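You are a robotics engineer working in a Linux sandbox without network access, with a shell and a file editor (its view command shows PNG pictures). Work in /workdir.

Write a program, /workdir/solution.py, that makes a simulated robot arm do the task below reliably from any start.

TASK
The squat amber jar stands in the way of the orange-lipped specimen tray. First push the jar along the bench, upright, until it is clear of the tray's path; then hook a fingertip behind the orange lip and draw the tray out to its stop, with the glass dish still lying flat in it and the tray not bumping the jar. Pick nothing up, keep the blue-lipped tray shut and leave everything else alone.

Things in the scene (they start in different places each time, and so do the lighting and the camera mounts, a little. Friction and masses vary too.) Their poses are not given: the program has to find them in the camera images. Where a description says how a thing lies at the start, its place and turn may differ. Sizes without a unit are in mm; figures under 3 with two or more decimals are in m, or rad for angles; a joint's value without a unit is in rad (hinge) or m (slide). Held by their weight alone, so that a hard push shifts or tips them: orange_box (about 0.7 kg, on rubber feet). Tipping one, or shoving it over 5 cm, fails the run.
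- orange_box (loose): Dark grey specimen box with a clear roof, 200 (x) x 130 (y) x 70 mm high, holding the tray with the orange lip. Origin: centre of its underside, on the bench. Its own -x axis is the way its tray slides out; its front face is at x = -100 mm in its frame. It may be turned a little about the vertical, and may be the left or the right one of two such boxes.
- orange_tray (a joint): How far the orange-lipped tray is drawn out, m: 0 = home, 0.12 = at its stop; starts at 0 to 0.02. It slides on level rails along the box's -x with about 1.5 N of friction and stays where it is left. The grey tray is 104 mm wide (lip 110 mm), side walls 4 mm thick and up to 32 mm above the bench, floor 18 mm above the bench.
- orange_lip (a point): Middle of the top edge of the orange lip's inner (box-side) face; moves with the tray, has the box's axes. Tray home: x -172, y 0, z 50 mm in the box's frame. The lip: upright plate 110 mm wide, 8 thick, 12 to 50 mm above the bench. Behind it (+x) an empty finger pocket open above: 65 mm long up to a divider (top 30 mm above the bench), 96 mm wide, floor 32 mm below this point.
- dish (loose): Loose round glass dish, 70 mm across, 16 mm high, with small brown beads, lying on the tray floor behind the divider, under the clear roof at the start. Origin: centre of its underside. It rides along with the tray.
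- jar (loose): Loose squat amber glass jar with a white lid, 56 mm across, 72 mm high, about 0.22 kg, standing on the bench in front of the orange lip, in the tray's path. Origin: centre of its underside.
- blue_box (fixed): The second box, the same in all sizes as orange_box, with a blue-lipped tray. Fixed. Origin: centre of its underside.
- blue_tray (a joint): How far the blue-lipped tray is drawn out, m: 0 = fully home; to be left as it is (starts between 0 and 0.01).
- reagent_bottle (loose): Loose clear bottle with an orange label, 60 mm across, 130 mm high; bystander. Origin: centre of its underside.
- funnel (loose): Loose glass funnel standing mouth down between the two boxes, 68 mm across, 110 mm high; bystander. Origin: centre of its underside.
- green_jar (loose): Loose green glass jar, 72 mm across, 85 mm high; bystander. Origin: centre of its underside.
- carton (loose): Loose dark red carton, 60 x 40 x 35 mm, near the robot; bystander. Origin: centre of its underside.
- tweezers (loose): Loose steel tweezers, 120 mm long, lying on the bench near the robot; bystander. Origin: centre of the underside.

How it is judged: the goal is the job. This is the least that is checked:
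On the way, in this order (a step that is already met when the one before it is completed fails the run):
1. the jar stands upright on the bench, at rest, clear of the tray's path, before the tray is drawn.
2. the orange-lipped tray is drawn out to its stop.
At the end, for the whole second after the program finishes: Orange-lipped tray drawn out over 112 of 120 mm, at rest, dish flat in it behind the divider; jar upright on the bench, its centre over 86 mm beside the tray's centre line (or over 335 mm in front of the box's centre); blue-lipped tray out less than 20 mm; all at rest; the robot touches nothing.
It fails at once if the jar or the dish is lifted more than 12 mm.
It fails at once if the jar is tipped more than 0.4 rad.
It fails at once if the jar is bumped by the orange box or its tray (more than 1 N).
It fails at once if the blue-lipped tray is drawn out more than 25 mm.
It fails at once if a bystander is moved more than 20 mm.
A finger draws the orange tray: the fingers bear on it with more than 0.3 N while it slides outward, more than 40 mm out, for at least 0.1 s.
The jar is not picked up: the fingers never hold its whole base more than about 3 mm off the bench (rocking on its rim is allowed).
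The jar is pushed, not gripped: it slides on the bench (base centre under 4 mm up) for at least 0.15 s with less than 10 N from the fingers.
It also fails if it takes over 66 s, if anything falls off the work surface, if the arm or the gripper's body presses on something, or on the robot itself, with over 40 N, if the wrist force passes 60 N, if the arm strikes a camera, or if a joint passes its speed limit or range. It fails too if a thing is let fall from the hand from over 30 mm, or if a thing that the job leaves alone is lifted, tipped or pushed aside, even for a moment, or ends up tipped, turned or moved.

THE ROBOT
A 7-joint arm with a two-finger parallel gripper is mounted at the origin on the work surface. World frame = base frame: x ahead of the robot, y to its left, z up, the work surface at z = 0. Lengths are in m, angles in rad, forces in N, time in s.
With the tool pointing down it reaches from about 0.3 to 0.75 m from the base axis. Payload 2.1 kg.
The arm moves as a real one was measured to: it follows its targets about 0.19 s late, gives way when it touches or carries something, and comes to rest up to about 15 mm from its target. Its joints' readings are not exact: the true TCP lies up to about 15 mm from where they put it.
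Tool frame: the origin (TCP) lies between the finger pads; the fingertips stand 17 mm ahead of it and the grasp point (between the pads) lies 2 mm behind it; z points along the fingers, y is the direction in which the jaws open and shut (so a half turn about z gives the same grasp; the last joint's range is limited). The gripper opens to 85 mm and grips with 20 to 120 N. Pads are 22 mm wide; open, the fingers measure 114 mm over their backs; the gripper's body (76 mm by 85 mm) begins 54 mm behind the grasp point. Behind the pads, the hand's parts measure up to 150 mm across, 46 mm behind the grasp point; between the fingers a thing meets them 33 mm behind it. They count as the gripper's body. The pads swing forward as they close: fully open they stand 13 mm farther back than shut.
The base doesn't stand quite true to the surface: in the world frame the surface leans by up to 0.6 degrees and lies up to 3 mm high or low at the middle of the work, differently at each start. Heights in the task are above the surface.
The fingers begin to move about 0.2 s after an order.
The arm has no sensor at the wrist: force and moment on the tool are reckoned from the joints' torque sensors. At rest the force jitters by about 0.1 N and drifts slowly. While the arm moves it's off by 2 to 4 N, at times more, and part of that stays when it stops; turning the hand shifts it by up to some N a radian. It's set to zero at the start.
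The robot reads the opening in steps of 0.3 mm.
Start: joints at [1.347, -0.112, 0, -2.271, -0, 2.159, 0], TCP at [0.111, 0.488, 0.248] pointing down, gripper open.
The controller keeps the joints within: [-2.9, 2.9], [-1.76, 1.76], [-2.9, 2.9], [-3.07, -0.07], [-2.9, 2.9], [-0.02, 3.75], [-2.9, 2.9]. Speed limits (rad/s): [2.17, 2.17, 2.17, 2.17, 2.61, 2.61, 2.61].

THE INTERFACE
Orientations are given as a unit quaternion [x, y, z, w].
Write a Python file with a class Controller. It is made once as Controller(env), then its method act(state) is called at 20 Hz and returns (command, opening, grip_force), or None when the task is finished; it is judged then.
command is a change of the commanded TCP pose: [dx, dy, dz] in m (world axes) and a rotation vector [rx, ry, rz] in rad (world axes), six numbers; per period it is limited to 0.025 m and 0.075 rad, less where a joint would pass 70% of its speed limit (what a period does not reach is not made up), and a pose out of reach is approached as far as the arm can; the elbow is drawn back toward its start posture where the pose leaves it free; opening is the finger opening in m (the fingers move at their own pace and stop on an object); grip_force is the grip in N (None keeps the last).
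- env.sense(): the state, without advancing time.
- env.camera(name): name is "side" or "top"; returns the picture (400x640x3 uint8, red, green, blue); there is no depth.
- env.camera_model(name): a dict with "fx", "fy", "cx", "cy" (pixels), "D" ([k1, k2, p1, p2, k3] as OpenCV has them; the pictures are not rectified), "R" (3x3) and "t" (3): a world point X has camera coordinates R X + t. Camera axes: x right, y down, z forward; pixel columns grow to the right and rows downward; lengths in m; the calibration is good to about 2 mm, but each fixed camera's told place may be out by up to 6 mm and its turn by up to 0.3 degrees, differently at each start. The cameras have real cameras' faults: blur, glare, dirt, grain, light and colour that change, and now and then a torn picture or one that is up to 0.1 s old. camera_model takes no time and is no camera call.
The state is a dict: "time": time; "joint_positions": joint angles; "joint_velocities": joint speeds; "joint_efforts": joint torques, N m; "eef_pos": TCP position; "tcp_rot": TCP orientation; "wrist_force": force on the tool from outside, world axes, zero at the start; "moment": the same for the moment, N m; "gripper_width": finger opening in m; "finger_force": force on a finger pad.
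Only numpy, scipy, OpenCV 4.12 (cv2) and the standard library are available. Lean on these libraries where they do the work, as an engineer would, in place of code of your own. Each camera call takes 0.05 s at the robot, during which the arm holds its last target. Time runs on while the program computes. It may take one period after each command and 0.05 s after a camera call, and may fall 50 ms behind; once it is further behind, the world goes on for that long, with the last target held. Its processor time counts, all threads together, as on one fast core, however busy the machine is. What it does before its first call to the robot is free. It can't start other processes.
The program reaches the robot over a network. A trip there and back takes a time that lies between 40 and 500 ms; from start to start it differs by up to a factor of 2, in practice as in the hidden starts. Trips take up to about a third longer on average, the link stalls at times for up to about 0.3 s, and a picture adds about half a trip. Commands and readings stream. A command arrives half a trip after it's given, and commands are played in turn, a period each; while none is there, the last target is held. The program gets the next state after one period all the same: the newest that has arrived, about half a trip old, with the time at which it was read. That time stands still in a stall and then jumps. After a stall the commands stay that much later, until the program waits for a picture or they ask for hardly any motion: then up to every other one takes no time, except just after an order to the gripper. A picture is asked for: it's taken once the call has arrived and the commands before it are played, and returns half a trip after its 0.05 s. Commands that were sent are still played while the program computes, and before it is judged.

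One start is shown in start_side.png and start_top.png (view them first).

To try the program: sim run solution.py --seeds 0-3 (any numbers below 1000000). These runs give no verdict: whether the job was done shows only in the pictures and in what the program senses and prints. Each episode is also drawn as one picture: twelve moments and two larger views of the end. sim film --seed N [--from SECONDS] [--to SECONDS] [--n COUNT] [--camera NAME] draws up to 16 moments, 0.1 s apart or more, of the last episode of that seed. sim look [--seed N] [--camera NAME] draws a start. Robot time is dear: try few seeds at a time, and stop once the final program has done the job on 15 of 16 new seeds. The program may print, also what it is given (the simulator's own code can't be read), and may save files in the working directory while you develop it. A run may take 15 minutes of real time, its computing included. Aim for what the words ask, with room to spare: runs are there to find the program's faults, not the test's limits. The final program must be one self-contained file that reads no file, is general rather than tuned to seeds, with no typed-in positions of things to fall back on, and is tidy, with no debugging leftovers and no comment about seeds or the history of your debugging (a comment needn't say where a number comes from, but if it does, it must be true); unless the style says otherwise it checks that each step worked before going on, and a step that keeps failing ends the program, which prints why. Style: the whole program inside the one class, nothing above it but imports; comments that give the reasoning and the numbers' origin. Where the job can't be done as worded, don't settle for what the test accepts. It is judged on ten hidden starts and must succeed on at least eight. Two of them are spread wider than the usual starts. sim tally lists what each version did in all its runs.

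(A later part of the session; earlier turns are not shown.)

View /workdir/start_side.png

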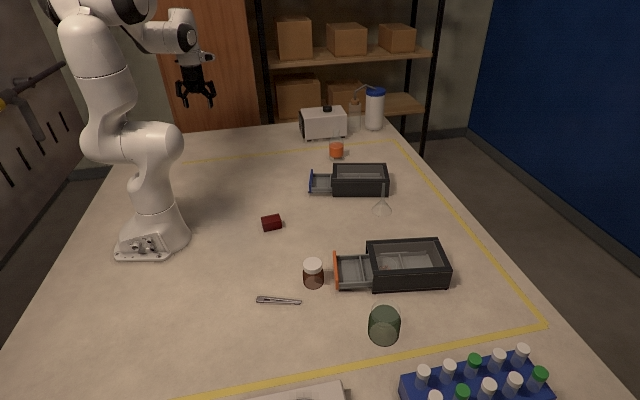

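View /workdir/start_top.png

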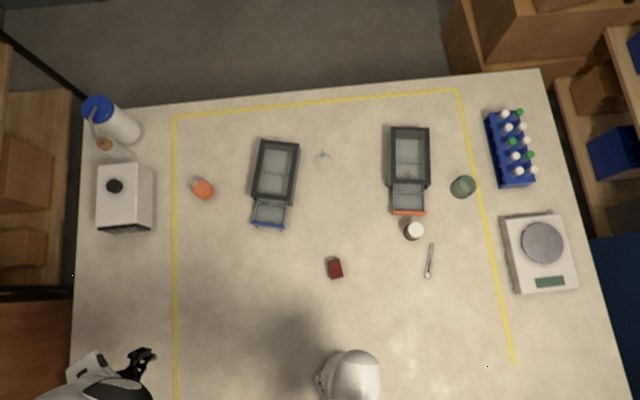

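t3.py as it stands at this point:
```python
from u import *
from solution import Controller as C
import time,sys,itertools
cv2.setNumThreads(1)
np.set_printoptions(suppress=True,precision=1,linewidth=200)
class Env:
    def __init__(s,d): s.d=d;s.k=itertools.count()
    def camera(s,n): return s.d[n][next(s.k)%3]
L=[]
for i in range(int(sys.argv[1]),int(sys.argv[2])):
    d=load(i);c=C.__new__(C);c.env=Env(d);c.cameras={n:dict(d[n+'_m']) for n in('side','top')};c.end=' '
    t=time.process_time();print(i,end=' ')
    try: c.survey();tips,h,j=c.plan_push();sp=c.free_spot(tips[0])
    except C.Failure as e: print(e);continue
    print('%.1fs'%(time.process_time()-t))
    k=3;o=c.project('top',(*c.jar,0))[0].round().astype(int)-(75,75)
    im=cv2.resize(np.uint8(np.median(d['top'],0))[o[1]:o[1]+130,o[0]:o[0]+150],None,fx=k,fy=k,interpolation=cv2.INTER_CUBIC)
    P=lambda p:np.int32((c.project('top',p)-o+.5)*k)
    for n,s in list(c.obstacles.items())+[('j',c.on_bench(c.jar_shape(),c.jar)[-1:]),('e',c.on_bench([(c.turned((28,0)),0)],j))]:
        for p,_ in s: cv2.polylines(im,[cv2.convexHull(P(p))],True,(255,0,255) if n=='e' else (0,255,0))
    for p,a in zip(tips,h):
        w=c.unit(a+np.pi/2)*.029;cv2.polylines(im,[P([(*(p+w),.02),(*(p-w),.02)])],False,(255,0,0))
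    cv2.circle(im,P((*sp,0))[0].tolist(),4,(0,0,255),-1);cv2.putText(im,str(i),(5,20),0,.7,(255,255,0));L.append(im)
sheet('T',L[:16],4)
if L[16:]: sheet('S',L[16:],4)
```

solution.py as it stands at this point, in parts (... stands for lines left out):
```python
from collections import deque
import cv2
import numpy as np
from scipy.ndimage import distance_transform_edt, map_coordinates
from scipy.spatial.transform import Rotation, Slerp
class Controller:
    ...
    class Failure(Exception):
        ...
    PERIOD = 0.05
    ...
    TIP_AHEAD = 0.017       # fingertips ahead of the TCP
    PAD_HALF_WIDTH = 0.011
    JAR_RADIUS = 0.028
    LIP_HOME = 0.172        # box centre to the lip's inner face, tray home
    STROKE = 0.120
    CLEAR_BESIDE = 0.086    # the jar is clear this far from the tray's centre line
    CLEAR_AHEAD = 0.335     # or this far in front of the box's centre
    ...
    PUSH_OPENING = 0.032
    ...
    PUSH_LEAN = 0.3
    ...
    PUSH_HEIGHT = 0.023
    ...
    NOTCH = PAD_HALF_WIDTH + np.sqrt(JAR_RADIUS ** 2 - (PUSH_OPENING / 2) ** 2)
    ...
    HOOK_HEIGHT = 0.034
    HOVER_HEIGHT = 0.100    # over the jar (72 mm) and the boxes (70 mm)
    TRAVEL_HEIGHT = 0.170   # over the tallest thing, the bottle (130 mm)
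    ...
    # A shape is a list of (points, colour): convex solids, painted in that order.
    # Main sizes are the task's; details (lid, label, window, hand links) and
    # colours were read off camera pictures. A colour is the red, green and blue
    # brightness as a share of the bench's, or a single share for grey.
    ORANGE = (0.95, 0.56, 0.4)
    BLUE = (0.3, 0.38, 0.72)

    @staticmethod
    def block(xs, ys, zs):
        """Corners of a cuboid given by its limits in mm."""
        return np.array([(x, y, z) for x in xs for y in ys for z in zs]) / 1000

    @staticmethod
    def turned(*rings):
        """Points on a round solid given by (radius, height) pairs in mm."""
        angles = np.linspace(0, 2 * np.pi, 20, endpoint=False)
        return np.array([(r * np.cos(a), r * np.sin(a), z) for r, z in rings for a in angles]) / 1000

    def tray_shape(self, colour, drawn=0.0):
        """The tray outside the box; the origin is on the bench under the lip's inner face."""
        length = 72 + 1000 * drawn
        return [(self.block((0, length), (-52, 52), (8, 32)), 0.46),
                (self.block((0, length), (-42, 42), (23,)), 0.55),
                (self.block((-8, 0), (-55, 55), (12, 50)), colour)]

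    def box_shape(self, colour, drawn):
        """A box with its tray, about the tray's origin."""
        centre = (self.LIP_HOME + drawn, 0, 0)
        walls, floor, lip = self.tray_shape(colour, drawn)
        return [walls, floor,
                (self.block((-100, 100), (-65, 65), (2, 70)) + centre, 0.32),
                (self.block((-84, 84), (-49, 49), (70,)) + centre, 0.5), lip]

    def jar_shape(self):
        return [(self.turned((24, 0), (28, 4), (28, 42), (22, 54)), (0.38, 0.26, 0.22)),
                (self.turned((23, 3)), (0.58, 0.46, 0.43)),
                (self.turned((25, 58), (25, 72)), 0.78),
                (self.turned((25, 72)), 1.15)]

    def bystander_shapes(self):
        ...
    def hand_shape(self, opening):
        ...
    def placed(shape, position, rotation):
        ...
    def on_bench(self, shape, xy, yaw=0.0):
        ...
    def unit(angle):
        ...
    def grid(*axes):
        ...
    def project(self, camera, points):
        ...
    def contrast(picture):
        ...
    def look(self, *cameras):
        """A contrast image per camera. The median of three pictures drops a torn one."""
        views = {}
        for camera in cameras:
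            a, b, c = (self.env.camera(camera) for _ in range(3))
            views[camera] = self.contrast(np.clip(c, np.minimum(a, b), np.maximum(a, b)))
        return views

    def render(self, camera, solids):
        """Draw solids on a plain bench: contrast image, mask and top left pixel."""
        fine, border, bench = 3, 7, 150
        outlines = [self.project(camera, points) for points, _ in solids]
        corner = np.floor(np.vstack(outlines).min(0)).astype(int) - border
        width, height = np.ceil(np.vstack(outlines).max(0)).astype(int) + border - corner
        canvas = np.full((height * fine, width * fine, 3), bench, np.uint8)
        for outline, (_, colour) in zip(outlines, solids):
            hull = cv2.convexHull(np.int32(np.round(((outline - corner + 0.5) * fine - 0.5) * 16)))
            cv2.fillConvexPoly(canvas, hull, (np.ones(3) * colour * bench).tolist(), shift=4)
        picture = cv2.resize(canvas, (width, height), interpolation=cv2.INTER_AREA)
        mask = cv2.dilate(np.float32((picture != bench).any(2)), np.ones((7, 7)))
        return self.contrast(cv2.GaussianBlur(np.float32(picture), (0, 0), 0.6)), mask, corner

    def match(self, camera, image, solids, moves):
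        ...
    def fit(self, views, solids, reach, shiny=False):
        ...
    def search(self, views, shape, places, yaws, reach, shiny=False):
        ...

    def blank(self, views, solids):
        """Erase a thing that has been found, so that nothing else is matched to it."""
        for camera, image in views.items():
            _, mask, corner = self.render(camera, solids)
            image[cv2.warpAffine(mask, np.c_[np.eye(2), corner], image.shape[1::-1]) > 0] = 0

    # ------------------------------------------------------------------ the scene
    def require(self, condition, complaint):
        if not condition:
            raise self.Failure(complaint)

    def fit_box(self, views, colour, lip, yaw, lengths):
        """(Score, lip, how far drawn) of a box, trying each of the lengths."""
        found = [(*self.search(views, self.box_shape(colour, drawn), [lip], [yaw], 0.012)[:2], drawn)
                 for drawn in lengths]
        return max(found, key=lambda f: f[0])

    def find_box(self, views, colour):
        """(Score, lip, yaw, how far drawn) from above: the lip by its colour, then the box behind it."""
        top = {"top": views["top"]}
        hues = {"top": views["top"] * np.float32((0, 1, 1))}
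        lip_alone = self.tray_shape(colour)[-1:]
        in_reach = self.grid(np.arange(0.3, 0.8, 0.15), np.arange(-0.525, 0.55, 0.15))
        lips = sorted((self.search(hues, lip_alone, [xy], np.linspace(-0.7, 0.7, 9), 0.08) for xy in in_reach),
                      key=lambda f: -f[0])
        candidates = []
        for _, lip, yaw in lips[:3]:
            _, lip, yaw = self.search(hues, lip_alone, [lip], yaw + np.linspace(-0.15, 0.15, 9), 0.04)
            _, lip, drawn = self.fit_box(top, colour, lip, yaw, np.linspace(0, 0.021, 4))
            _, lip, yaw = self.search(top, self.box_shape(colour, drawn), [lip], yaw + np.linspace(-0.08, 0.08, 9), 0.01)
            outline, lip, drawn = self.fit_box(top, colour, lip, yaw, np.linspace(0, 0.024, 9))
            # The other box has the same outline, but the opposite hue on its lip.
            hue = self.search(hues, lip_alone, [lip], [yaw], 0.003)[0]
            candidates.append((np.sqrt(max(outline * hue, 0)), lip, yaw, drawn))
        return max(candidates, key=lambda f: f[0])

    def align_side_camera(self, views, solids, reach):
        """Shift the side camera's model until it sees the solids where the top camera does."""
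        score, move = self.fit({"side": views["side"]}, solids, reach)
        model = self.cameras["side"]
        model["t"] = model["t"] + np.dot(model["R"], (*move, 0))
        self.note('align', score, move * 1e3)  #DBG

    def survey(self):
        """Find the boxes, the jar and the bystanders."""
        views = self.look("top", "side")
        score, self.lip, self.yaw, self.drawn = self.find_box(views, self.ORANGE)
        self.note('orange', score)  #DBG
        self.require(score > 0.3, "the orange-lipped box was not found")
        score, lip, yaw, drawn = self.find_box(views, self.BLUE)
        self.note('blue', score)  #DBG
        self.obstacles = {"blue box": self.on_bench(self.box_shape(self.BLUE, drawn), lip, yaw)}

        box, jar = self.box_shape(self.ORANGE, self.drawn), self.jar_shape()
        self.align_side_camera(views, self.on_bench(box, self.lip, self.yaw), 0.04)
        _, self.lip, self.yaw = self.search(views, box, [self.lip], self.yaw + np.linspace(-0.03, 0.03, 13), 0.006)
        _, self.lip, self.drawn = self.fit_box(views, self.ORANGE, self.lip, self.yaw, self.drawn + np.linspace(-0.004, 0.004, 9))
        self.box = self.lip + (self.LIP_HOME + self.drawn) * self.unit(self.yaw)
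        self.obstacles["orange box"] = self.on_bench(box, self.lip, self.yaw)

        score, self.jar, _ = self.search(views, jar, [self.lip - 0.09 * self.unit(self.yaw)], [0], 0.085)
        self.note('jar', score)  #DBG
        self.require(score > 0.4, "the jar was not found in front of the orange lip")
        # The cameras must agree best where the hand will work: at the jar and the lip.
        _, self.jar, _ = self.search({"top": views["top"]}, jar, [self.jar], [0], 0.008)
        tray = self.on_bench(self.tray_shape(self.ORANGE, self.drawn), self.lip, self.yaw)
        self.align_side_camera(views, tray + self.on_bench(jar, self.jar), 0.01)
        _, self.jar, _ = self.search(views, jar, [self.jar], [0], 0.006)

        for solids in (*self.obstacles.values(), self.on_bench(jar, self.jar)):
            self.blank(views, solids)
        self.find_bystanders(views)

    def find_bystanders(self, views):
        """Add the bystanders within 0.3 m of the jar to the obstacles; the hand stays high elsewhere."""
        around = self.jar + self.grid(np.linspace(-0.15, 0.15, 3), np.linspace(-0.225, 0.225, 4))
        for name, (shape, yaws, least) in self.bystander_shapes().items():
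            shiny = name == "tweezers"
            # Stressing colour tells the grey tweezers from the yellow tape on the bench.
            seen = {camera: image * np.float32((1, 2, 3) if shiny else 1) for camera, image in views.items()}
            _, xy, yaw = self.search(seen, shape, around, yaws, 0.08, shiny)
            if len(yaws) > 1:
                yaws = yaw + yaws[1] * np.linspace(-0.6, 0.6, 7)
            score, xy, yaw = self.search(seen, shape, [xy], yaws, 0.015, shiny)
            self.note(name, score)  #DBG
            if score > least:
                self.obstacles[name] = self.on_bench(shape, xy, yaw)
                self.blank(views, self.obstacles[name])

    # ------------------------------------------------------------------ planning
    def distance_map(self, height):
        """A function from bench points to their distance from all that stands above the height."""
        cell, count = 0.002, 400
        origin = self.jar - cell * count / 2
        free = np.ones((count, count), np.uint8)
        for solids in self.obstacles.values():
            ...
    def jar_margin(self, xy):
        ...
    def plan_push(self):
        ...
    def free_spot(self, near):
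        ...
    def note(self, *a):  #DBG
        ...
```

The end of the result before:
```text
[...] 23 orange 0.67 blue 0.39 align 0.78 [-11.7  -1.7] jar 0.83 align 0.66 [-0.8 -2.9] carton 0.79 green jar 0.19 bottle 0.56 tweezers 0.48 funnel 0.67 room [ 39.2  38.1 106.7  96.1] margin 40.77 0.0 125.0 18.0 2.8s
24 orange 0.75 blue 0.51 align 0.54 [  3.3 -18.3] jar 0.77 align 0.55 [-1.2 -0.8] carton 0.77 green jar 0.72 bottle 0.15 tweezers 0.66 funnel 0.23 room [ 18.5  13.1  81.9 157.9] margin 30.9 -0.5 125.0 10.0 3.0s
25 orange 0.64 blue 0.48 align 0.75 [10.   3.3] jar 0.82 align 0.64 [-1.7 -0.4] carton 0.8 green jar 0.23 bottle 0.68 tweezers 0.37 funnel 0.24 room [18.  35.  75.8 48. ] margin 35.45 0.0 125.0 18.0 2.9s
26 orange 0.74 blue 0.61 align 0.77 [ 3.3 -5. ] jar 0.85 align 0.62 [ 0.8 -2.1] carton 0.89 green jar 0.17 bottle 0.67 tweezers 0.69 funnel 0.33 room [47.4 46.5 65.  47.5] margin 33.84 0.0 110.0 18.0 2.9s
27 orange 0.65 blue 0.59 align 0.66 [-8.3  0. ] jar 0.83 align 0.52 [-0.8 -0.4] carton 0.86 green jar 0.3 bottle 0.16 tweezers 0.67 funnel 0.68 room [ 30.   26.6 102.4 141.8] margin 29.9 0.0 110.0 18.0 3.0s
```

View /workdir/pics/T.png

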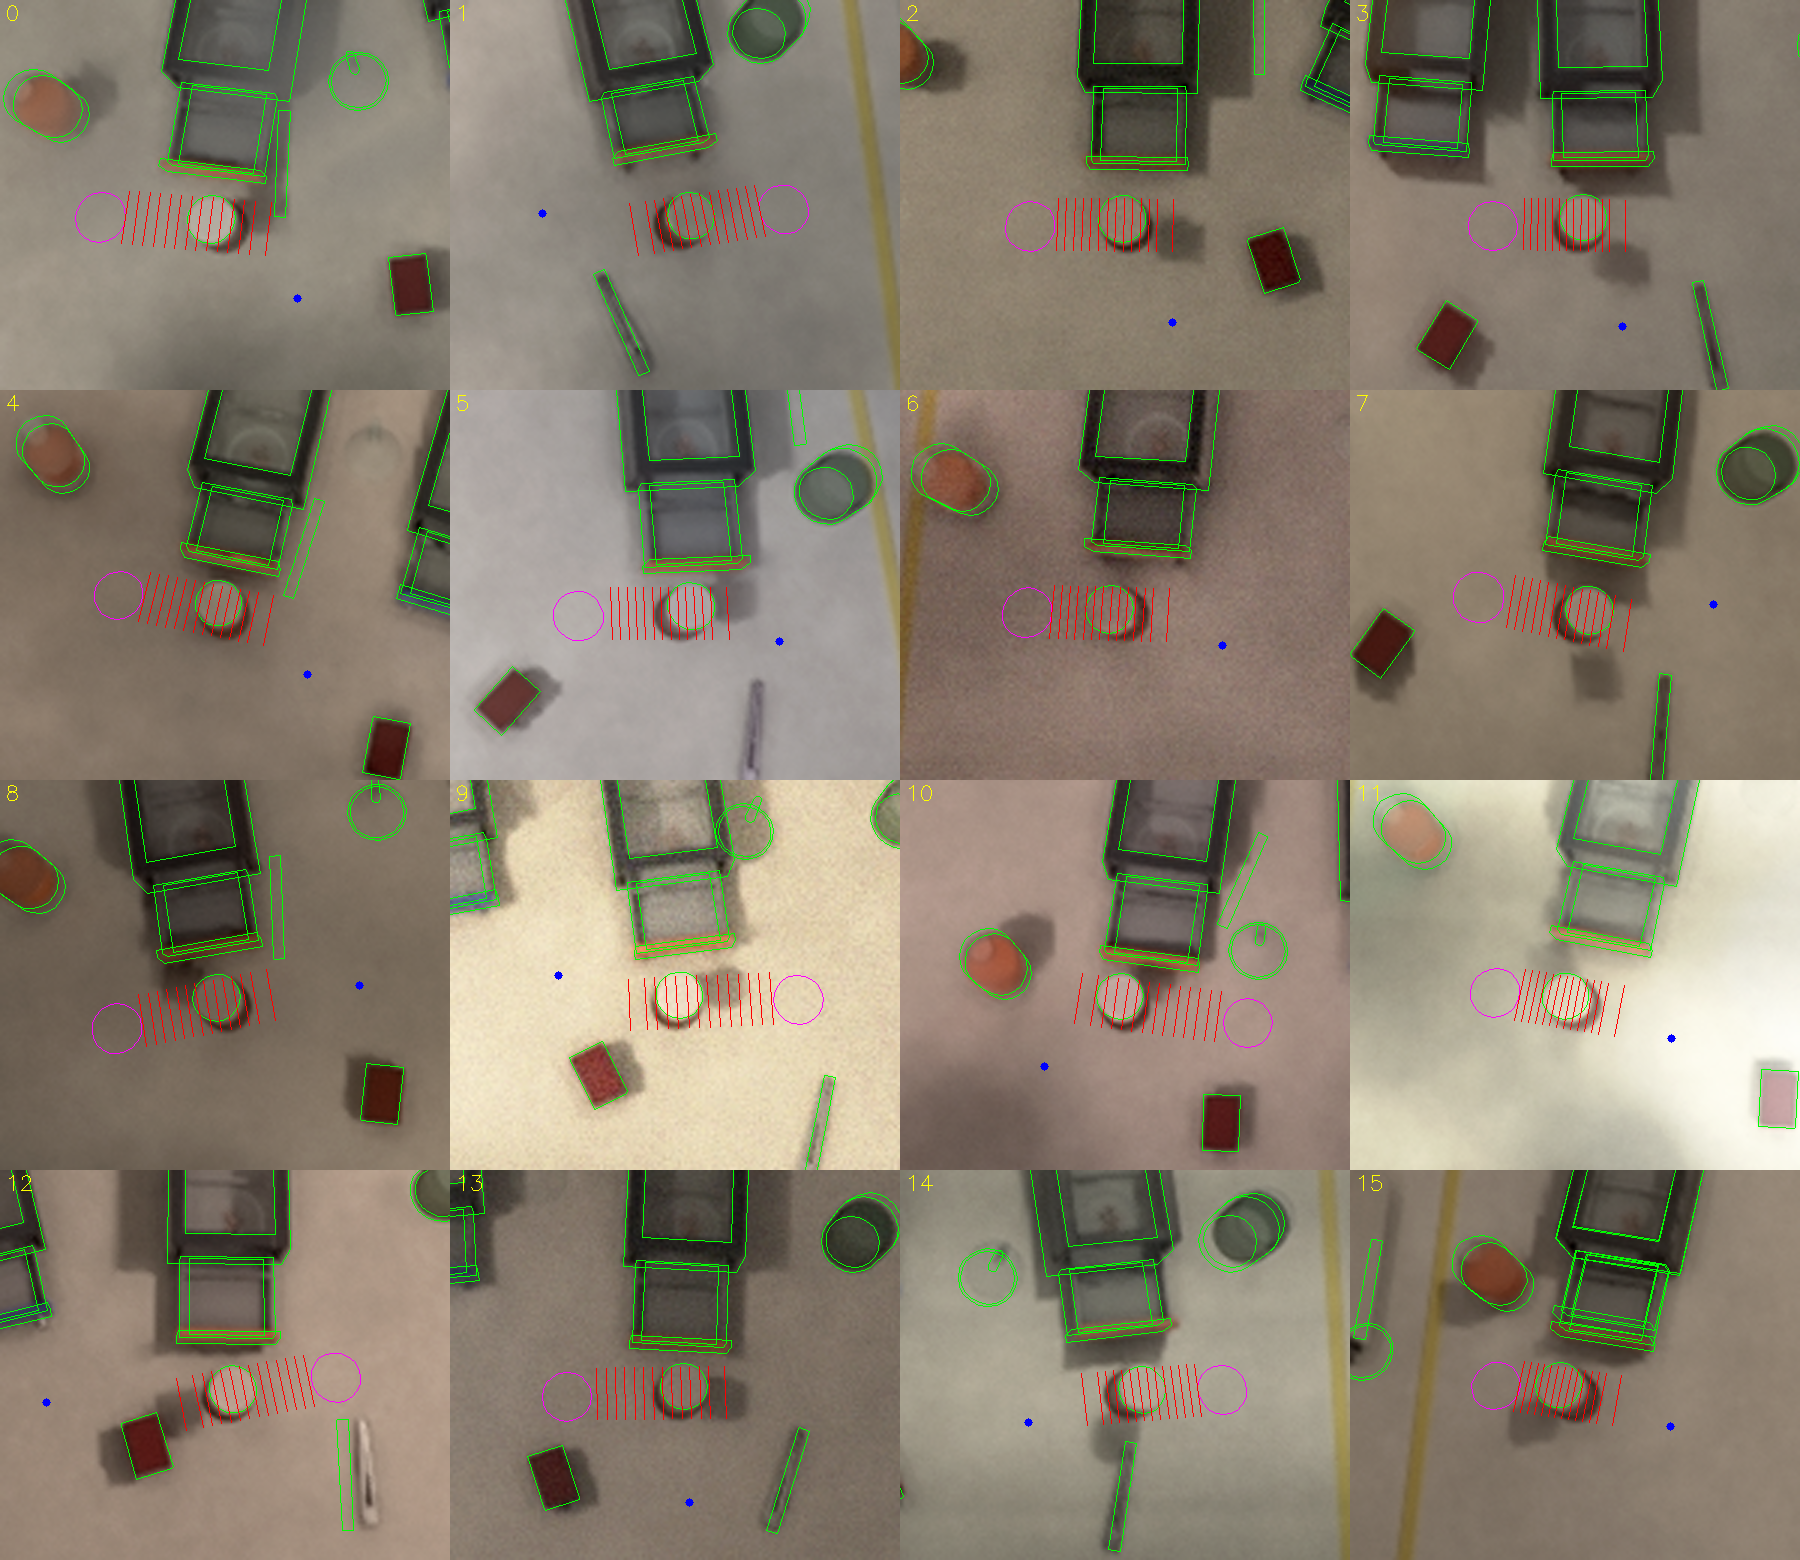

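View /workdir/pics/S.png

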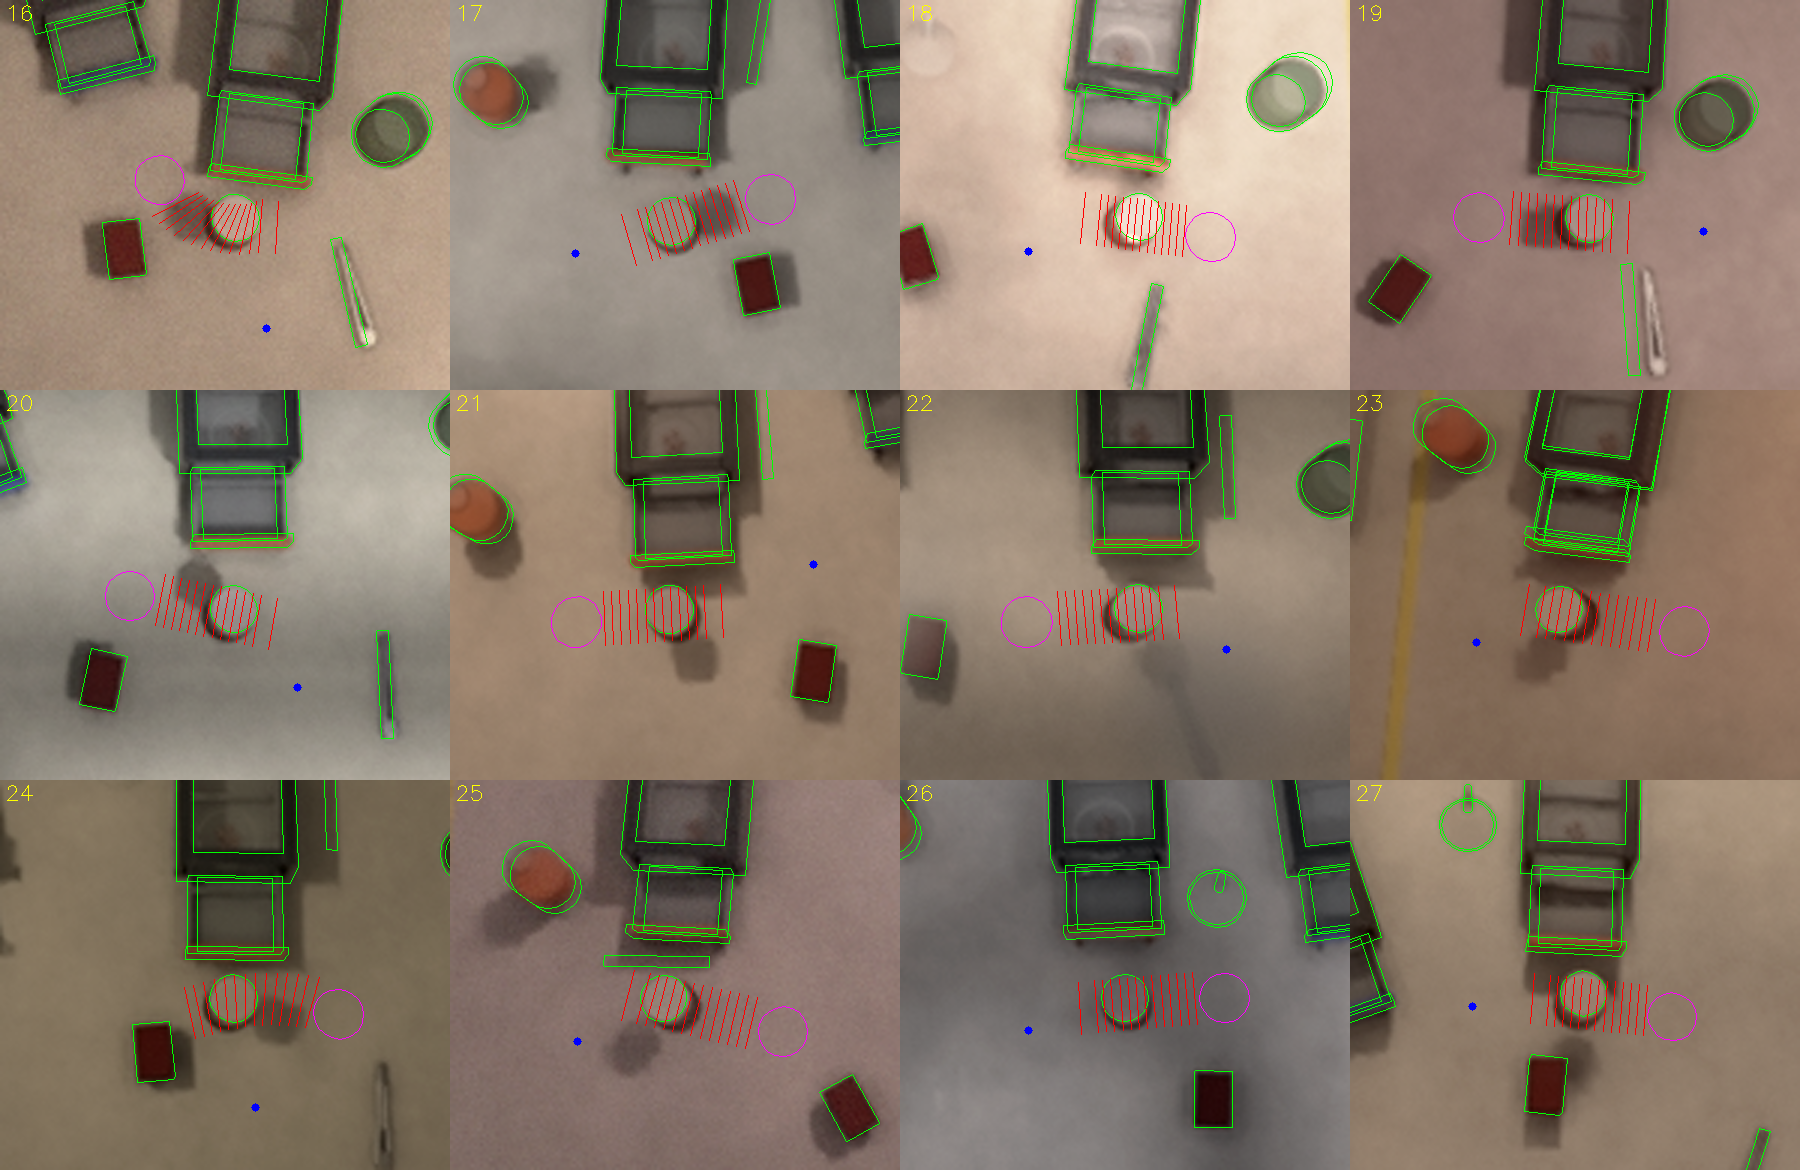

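```bash
cd /workdir; python3 - <<'E'
s=open('solution.py').read()
def cut(a,b,new):
    global s
    i=s.index(a);j=s.index(b,i);s=s[:i]+new+s[j:]
cut("    def box_shape","    def jar_shape",'''    def box_shape(self, colour, drawn, roof=0.32):
        """A box with its tray, about the tray's origin."""
        centre = (self.LIP_HOME + drawn, 0, 0)
        walls, floor, lip = self.tray_shape(colour, drawn)
        return [walls, floor,
                (self.block((-100, 100), (-65, 65), (2, 70)) + centre, 0.3),
                (self.block((-100, 100), (-65, 65), (70,)) + centre, roof),
                (self.block((-84, 84), (-49, 49), (70,)) + centre, 0.5), lip]

''')
cut("    def look(","    def render",'''    @staticmethod
    def thin_lines(picture):
        """The picture's thin lines, bright or dark, all drawn dark on plain grey.

        A median keeps edges, such as those of shadows, so they drop out of the difference.
        """
        lines = np.log((np.float32(picture) + 15) / (np.float32(cv2.medianBlur(picture, 13)) + 15))
        grey = lines.mean(2, keepdims=True)
        # Colour is doubled to tell grey steel and glass from the yellow tape on the bench.
        return 150 * np.exp(2 * (lines - grey) - np.abs(grey))

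    def picture(self, camera):
        """The median of three pictures, which drops a torn one."""
        a, b, c = (self.env.camera(camera) for _ in range(3))
        return np.clip(c, np.minimum(a, b), np.maximum(a, b))

    def look(self, *cameras):
        return {camera: self.contrast(self.picture(camera)) for camera in cameras}

''')
cut("    def fit(","    def blank",'''    def fit(self, views, solids, reach):
        """(Score, move): the move of the solids, within reach, that suits all the views best."""
        steps = np.linspace(-reach, reach, 49)
        moves = self.grid(steps, steps)
        score = np.mean([self.match(camera, image, solids, moves) for camera, image in views.items()], 0)
        return score.max(), moves[score.argmax()]

    def search(self, views, shape, places, yaws, reach):
        """(Score, place, yaw) of a shape's best match near any of the places."""
        found = []
        for xy in places:
            for yaw in yaws:
                score, move = self.fit(views, self.on_bench(shape, xy, yaw), reach)
                found.append((score, xy + move, yaw))
        return max(found, key=lambda f: f[0])

''')
cut("    def fit_box","    def align_side",'''    def fit_box(self, views, colour, lip, yaw, drawn, turn, slide):
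        """(Score, yaw, drawn): refine a box's yaw by up to turn and its tray's travel by up to slide.

        Each camera may see the box a little displaced, so their calibration doesn't enter.
        The glossy roof frame looks dark or light, depending on the lamp.
        """
        def seen(camera, yaw, drawn, roof):
            solids = self.on_bench(self.box_shape(colour, drawn, roof), lip, yaw)
            return self.fit({camera: views[camera]}, solids, 0.008 if camera == "top" else 0.035)[0]

        for share in (1, 0.25):
            roofs = {c: max((0.32, 0.55, 0.85), key=lambda roof: seen(c, yaw, drawn, roof)) for c in views}
            steps = share * np.linspace(-1, 1, 9)
            _, yaw = max((np.mean([seen(c, y, drawn, roofs[c]) for c in views]), y) for y in yaw + turn * steps)
            score, drawn = max((np.mean([seen(c, yaw, d, roofs[c]) for c in views]), d) for d in drawn + slide * steps)
        return score, yaw, drawn

    def find_box(self, views, colour):
        """(Score, lip, yaw, drawn): the lip by its hue from above, then the box behind it."""
        hues = {"top": views["top"] * np.float32((0, 1, 1))}
        tray = self.tray_shape(colour)
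        lip_alone = tray[-1:]
        in_reach = self.grid(np.arange(0.3, 0.8, 0.15), np.arange(-0.525, 0.55, 0.15))
        lips = sorted((self.search(hues, lip_alone, [xy], np.linspace(-0.7, 0.7, 9), 0.08) for xy in in_reach),
                      key=lambda f: -f[0])
        boxes = []
        for _, lip, yaw in lips[:4]:
            _, lip, yaw = self.search(hues, lip_alone, [lip], yaw + np.linspace(-0.15, 0.15, 11), 0.04)
            hue, lip, _ = self.search(hues, lip_alone, [lip], [yaw], 0.008)
            outline, yaw, drawn = self.fit_box(views, colour, lip, yaw, 0.01, turn=0.08, slide=0.012)
            boxes.append((min(hue, outline), lip, yaw, drawn))
            if boxes[-1][0] > 0.4:
                break
        return max(boxes, key=lambda f: f[0])

'''.replace("        tray = self.tray_shape(colour)\n        lip_alone = tray[-1:]","        lip_alone = self.tray_shape(colour)[-1:]"))
cut("    def survey","    # ------------------------------------------------------------------ planning",'''    def survey(self):
        """Find the boxes, the jar and the bystanders."""
        pictures = {camera: self.picture(camera) for camera in self.cameras}
        views = {camera: self.contrast(picture) for camera, picture in pictures.items()}
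        lines = {camera: self.contrast(self.thin_lines(picture)) for camera, picture in pictures.items()}

        # True matches of the box and the jar score 0.5 to 0.9, chance ones up to about 0.3.
        score, self.lip, self.yaw, self.drawn = self.find_box(views, self.ORANGE)
        self.note('orange', score, self.yaw * 57.3, self.drawn * 1e3)  #DBG
        self.require(score > 0.3, "the orange-lipped box was not found")
        box, jar = self.box_shape(self.ORANGE, self.drawn), self.jar_shape()
        self.align_side_camera(views, self.on_bench(box, self.lip, self.yaw), 0.04)
        score, self.jar, _ = self.search(views, jar, [self.lip - 0.09 * self.unit(self.yaw)], [0], 0.085)
        self.note('jar', score)  #DBG
        self.require(score > 0.35, "the jar was not found in front of the orange lip")

        # The cameras must agree best where the hand will work: at the jar and the lip.
        _, self.jar, _ = self.search({"top": views["top"]}, jar, [self.jar], [0], 0.008)
        tray = self.on_bench(self.tray_shape(self.ORANGE, self.drawn), self.lip, self.yaw)
        self.align_side_camera(views, tray + self.on_bench(jar, self.jar), 0.012)
        _, self.jar, _ = self.search(views, jar, [self.jar], [0], 0.006)
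        _, self.lip, _ = self.search(views, box, [self.lip], [self.yaw], 0.003)
        self.box = self.lip + (self.LIP_HOME + self.drawn) * self.unit(self.yaw)

        self.obstacles = {"orange box": self.on_bench(box, self.lip, self.yaw)}
        self.blank((views, lines), self.obstacles["orange box"] + self.on_bench(jar, self.jar))
        score, lip, yaw, drawn = self.find_box(views, self.BLUE)
        self.note('blue', score, drawn * 1e3)  #DBG
        self.require(score > 0.15, "the blue-lipped box was not found")
        self.obstacles["blue box"] = self.on_bench(self.box_shape(self.BLUE, drawn), lip, yaw)
        self.blank((views, lines), self.obstacles["blue box"])
        self.find_bystanders(views, lines)

    def find_bystanders(self, views, lines):
        """Add the bystanders within 0.3 m of the jar to the obstacles; the hand stays high elsewhere."""
        around = self.jar + self.grid(np.linspace(-0.15, 0.15, 3), np.linspace(-0.225, 0.225, 4))
        for name, (shape, yaws, least) in self.bystander_shapes().items():
            seen = lines if name in ("tweezers", "funnel") else views
            _, xy, yaw = self.search(seen, shape, around, yaws, 0.08)
            if len(yaws) > 1:
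                yaws = yaw + yaws[1] * np.linspace(-0.6, 0.6, 7)
            score, xy, yaw = self.search(seen, shape, [xy], yaws, 0.015)
            self.note(name, score)  #DBG
            if score > least:
                self.obstacles[name] = self.on_bench(shape, xy, yaw)
                self.blank((views, lines), self.obstacles[name])

''')
cut("    def blank","    # ------------------------------------------------------------------ the scene",'''    def blank(self, sets_of_views, solids):
        """Erase a thing that has been found, so that nothing else is matched to it."""
        for camera in self.cameras:
            _, mask, corner = self.render(camera, solids)
            for views in sets_of_views:
                image = views[camera]
                image[cv2.warpAffine(mask, np.c_[np.eye(2), corner], image.shape[1::-1]) > 0] = 0

''')
open('solution.py','w').write(s)
E
export OMP_NUM_THREADS=1 OPENBLAS_NUM_THREADS=1; sed -i 's/k=3;/k=2;/; s/^sheet(.T.,L\[:16\],4)/sheet("T",L,6)/; /^if L\[16/d' t3.py; python3 t3.py 0 28
```

View /workdir/pics/T.png

```text
0 orange 0.67 -8.6 19.0 align 0.76 [-8.3 -1.7] jar 0.79 align 0.56 [0. 4.] blue 0.56 7.0 carton 0.87 green jar 0.28 bottle 0.57 tweezers 0.27 funnel 0.22 room [22.1 21.2 98.1 74.5] margin 38.34 0.0 110.0 18.0 2.8s
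1 orange 0.66 7.45 1.0 align 0.66 [  0.  -16.7] jar 0.72 align 0.54 [3.5 0. ] blue 0.55 4.0 carton 0.25 green jar 0.74 bottle 0.12 tweezers 0.62 funnel 0.19 room [ 47.   45.2 105.3 113.4] margin 26.01 0.0 110.0 18.0 3.3s
2 orange 0.76 -6.59 13.0 align 0.67 [-6.7 -1.7] jar 0.78 align 0.53 [2.  3.5] blue 0.54 2.5 carton 0.85 green jar 0.29 bottle 0.6 tweezers 0.31 funnel 0.24 room [ 23.7  33.5 104.4 176.8] margin 34.94 0.0 110.0 18.0 2.9s
3 orange 0.57 1.72 1.0 align 0.37 [ -6.7 -15. ] jar 0.54 align 0.51 [4.5 7.5] blue 0.51 1.75 carton 0.79 green jar 0.65 bottle 0.2 tweezers 0.7 funnel 0.19 room [ 38.   37.   96.  208.7] margin 36.36 0.0 95.0 18.0 2.8s
4 orange 0.68 -7.45 7.75 align 0.7 [-1.7 -3.3] jar 0.81 align 0.56 [-1.  -0.5] blue 0.55 7.0 carton 0.8 green jar 0.24 bottle 0.64 tweezers 0.17 funnel 0.13 room [ 25.   24.   90.7 108.1] margin 30.12 0.0 110.0 18.0 2.8s
5 orange 0.66 -3.44 19.0 align 0.7 [ 0. -5.] jar 0.79 align 0.58 [ 0.5 -0.5] blue 0.53 3.25 carton 0.75 green jar 0.69 bottle 0.16 tweezers 0.51 funnel 0.19 room [18.1 17.  93.3 68.5] margin 43.36 0.0 110.0 18.0 3.4s
6 orange 0.66 -2.01 -1.25 align 0.79 [6.7 5. ] jar 0.84 align 0.65 [-2.   2.5] blue 0.51 1.0 carton 0.89 green jar 0.17 bottle 0.51 tweezers 0.25 funnel 0.31 room [40.  37.  96.  87.7] margin 40.26 0.0 110.0 18.0 2.9s
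7 orange 0.61 -4.3 8.5 align 0.61 [-3.3  1.7] jar 0.8 align 0.53 [-1.  -0.5] blue 0.54 0.25 carton 0.83 green jar 0.72 bottle 0.14 tweezers 0.74 funnel 0.26 room [ 34.3  33.5 101.4 112. ] margin 28.13 0.0 110.0 18.0 3.3s
8 orange 0.71 4.87 9.25 align 0.8 [ -5. -15.] jar 0.82 align 0.62 [1. 1.] blue 0.51 -0.5 carton 0.8 green jar 0.18 bottle 0.68 tweezers 0.26 funnel 0.45 room [ 28.4  27.5  95.6 111. ] margin 27.92 0.0 110.0 18.0 3.0s
9 orange 0.7 4.3 7.75 align 0.72 [-15.   -1.7] jar 0.81 align 0.6 [2. 0.] blue 0.54 4.0 carton 0.82 green jar 0.76 bottle 0.13 tweezers 0.61 funnel 0.22 room [ 28.1  23.1  90.  176.8] margin 38.87 0.0 140.0 18.0 3.1s
10 orange 0.66 -6.02 18.25 align 0.73 [-1.7 10. ] jar 0.78 align 0.58 [-1.   3.5] blue 0.55 7.0 carton 0.87 green jar 0.23 bottle 0.7 tweezers 0.28 funnel 0.37 room [21.7 20.8 35.8 14.5] margin 29.06 0.0 140.0 18.0 2.8s
11 orange 0.7 -8.02 10.75 align 0.78 [ 6.7 -1.7] jar 0.87 align 0.66 [-2. -1.] blue 0.53 2.5 carton 0.87 green jar 0.16 bottle 0.68 tweezers 0.23 funnel 0.21 room [ 42.1  38.2 109.2 120.2] margin 38.15 0.0 110.0 18.0 3.1s
12 orange 0.67 -5.44 16.75 align 0.71 [-6.7  3.3] jar 0.84 align 0.6 [-1. -3.] blue 0.55 -1.25 carton 0.8 green jar 0.7 bottle 0.16 tweezers 0.48 funnel 0.18 room [ 22.5  19.1  92.7 196.6] margin 39.95 0.25 125.0 10.0 3.3s
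13 orange 0.7 -4.01 19.75 align 0.7 [-10.  -5.] jar 0.77 align 0.53 [1.5 2.5] blue 0.53 1.75 carton 0.8 green jar 0.77 bottle 0.13 tweezers 0.53 funnel 0.18 room [ 20.   17.   94.  117.4] margin 37.17 0.0 125.0 18.0 3.1s
14 orange 0.45 6.3 15.25 align 0.58 [-3.3 -8.3] jar 0.79 align 0.5 [ 2. -2.] blue 0.54 6.25 carton 0.83 green jar 0.72 bottle 0.11 tweezers 0.73 funnel 0.4 room [26.  34.6 98.3 80.8] margin 40.32 0.0 125.0 18.0 3.2s
15 orange 0.7 -8.02 19.0 align 0.76 [ -3.3 -10. ] jar 0.78 align 0.52 [ 0. -5.] blue 0.51 6.25 carton 0.36 green jar 0.24 bottle 0.66 tweezers 0.43 funnel 0.41 room [34.8 31.6 47.5 29.9] margin 29.28 0.0 95.0 18.0 2.9s
16 orange 0.64 -2.58 16.0 align 0.67 [1.7 3.3] jar 0.82 align 0.66 [ 0.  -1.5] blue 0.55 1.0 carton 0.85 green jar 0.67 bottle 0.13 tweezers 0.59 funnel 0.13 room [15.7 16.9 75.9 48.2] margin 20.08 -1.0 95.0 18.0 3.0s
17 orange 0.69 -1.72 -0.5 align 0.68 [  1.7 -10. ] jar 0.74 align 0.5 [-0.5  3.5] blue 0.55 1.0 carton 0.83 green jar 0.26 bottle 0.63 tweezers 0.29 funnel 0.23 room [ 24.8  24.6  76.1 106.5] margin 38.21 0.0 110.0 18.0 2.9s
18 orange 0.71 -6.88 1.75 align 0.7 [0.  6.7] jar 0.87 align 0.57 [ 0. -2.] blue 0.54 2.5 carton 0.83 green jar 0.77 bottle 0.11 tweezers 0.64 funnel 0.24 room [32.6 34.2 94.5 94.2] margin 32.29 0.0 95.0 18.0 3.2s
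19 orange 0.61 -8.02 18.25 align 0.68 [-3.3 -5. ] jar 0.82 align 0.63 [-1.  -4.5] blue 0.54 8.5 carton 0.83 green jar 0.71 bottle 0.16 tweezers 0.46 funnel 0.15 room [22.2 19.4 64.2 38. ] margin 41.11 0.0 125.0 18.0 3.1s
20 orange 0.66 0.29 7.0 align 0.74 [-1.7  1.7] jar 0.79 align 0.68 [ 0.5 -3.5] blue 0.56 4.75 carton 0.81 green jar 0.68 bottle 0.13 tweezers 0.64 funnel 0.17 room [ 37.6  36.7  97.7 211.9] margin 35.49 0.0 110.0 18.0 3.0s
21 orange 0.57 -6.88 15.25 align 0.67 [-13.3 -18.3] jar 0.67 align 0.45 [2.5 3.5] blue 0.53 -1.25 carton 0.74 green jar 0.25 bottle 0.56 tweezers 0.38 funnel 0.25 room [21.2 22.  96.5 95.8] margin 37.89 0.0 110.0 18.0 3.0s
22 orange 0.6 3.15 11.5 align 0.5 [-3.3  0. ] jar 0.71 align 0.53 [2.  2.5] blue 0.51 3.25 carton 0.75 green jar 0.76 bottle 0.17 tweezers 0.42 funnel 0.24 room [ 40.   36.2 105.7 118. ] margin 27.98 0.0 95.0 18.0 3.1s
23 orange 0.68 -6.59 10.0 align 0.78 [-11.7  -1.7] jar 0.85 align 0.65 [-1.5 -3.5] blue 0.47 4.75 carton 0.77 green jar 0.19 bottle 0.56 tweezers 0.44 funnel 0.4 room [ 38.9  37.9 106.8  94.2] margin 27.72 0.0 110.0 18.0 2.7s
24 orange 0.71 0.57 17.5 align 0.59 [  0. -20.] jar 0.76 align 0.51 [1.5 1.5] blue 0.52 4.0 carton 0.77 green jar 0.72 bottle 0.14 tweezers 0.56 funnel 0.19 room [ 18.5  13.1  85.9 157.9] margin 30.28 -0.5 125.0 10.0 2.9s
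25 orange 0.65 -2.29 2.5 align 0.76 [10.   3.3] jar 0.83 align 0.65 [-3. -1.] blue 0.53 7.75 carton 0.79 green jar 0.23 bottle 0.68 tweezers 0.3 funnel 0.24 room [48.  45.  76.8 59.4] margin 26.66 0.0 110.0 18.0 2.8s
26 orange 0.72 2.86 0.25 align 0.76 [ 5.  -3.3] jar 0.89 align 0.61 [-1.  -3.5] blue 0.53 2.5 carton 0.89 green jar 0.17 bottle 0.67 tweezers 0.65 funnel 0.27 room [ 47.8  46.8 106.6 186.3] margin 38.43 0.0 110.0 18.0 3.0s
27 orange 0.6 -2.86 18.25 align 0.66 [-8.3  0. ] jar 0.83 align 0.52 [-1.5 -0.5] blue 0.54 4.75 carton 0.85 green jar 0.3 bottle 0.16 tweezers 0.66 funnel 0.41 room [ 32.   28.4 104.4 143.8] margin 31.3 0.0 110.0 18.0 3.1s
```

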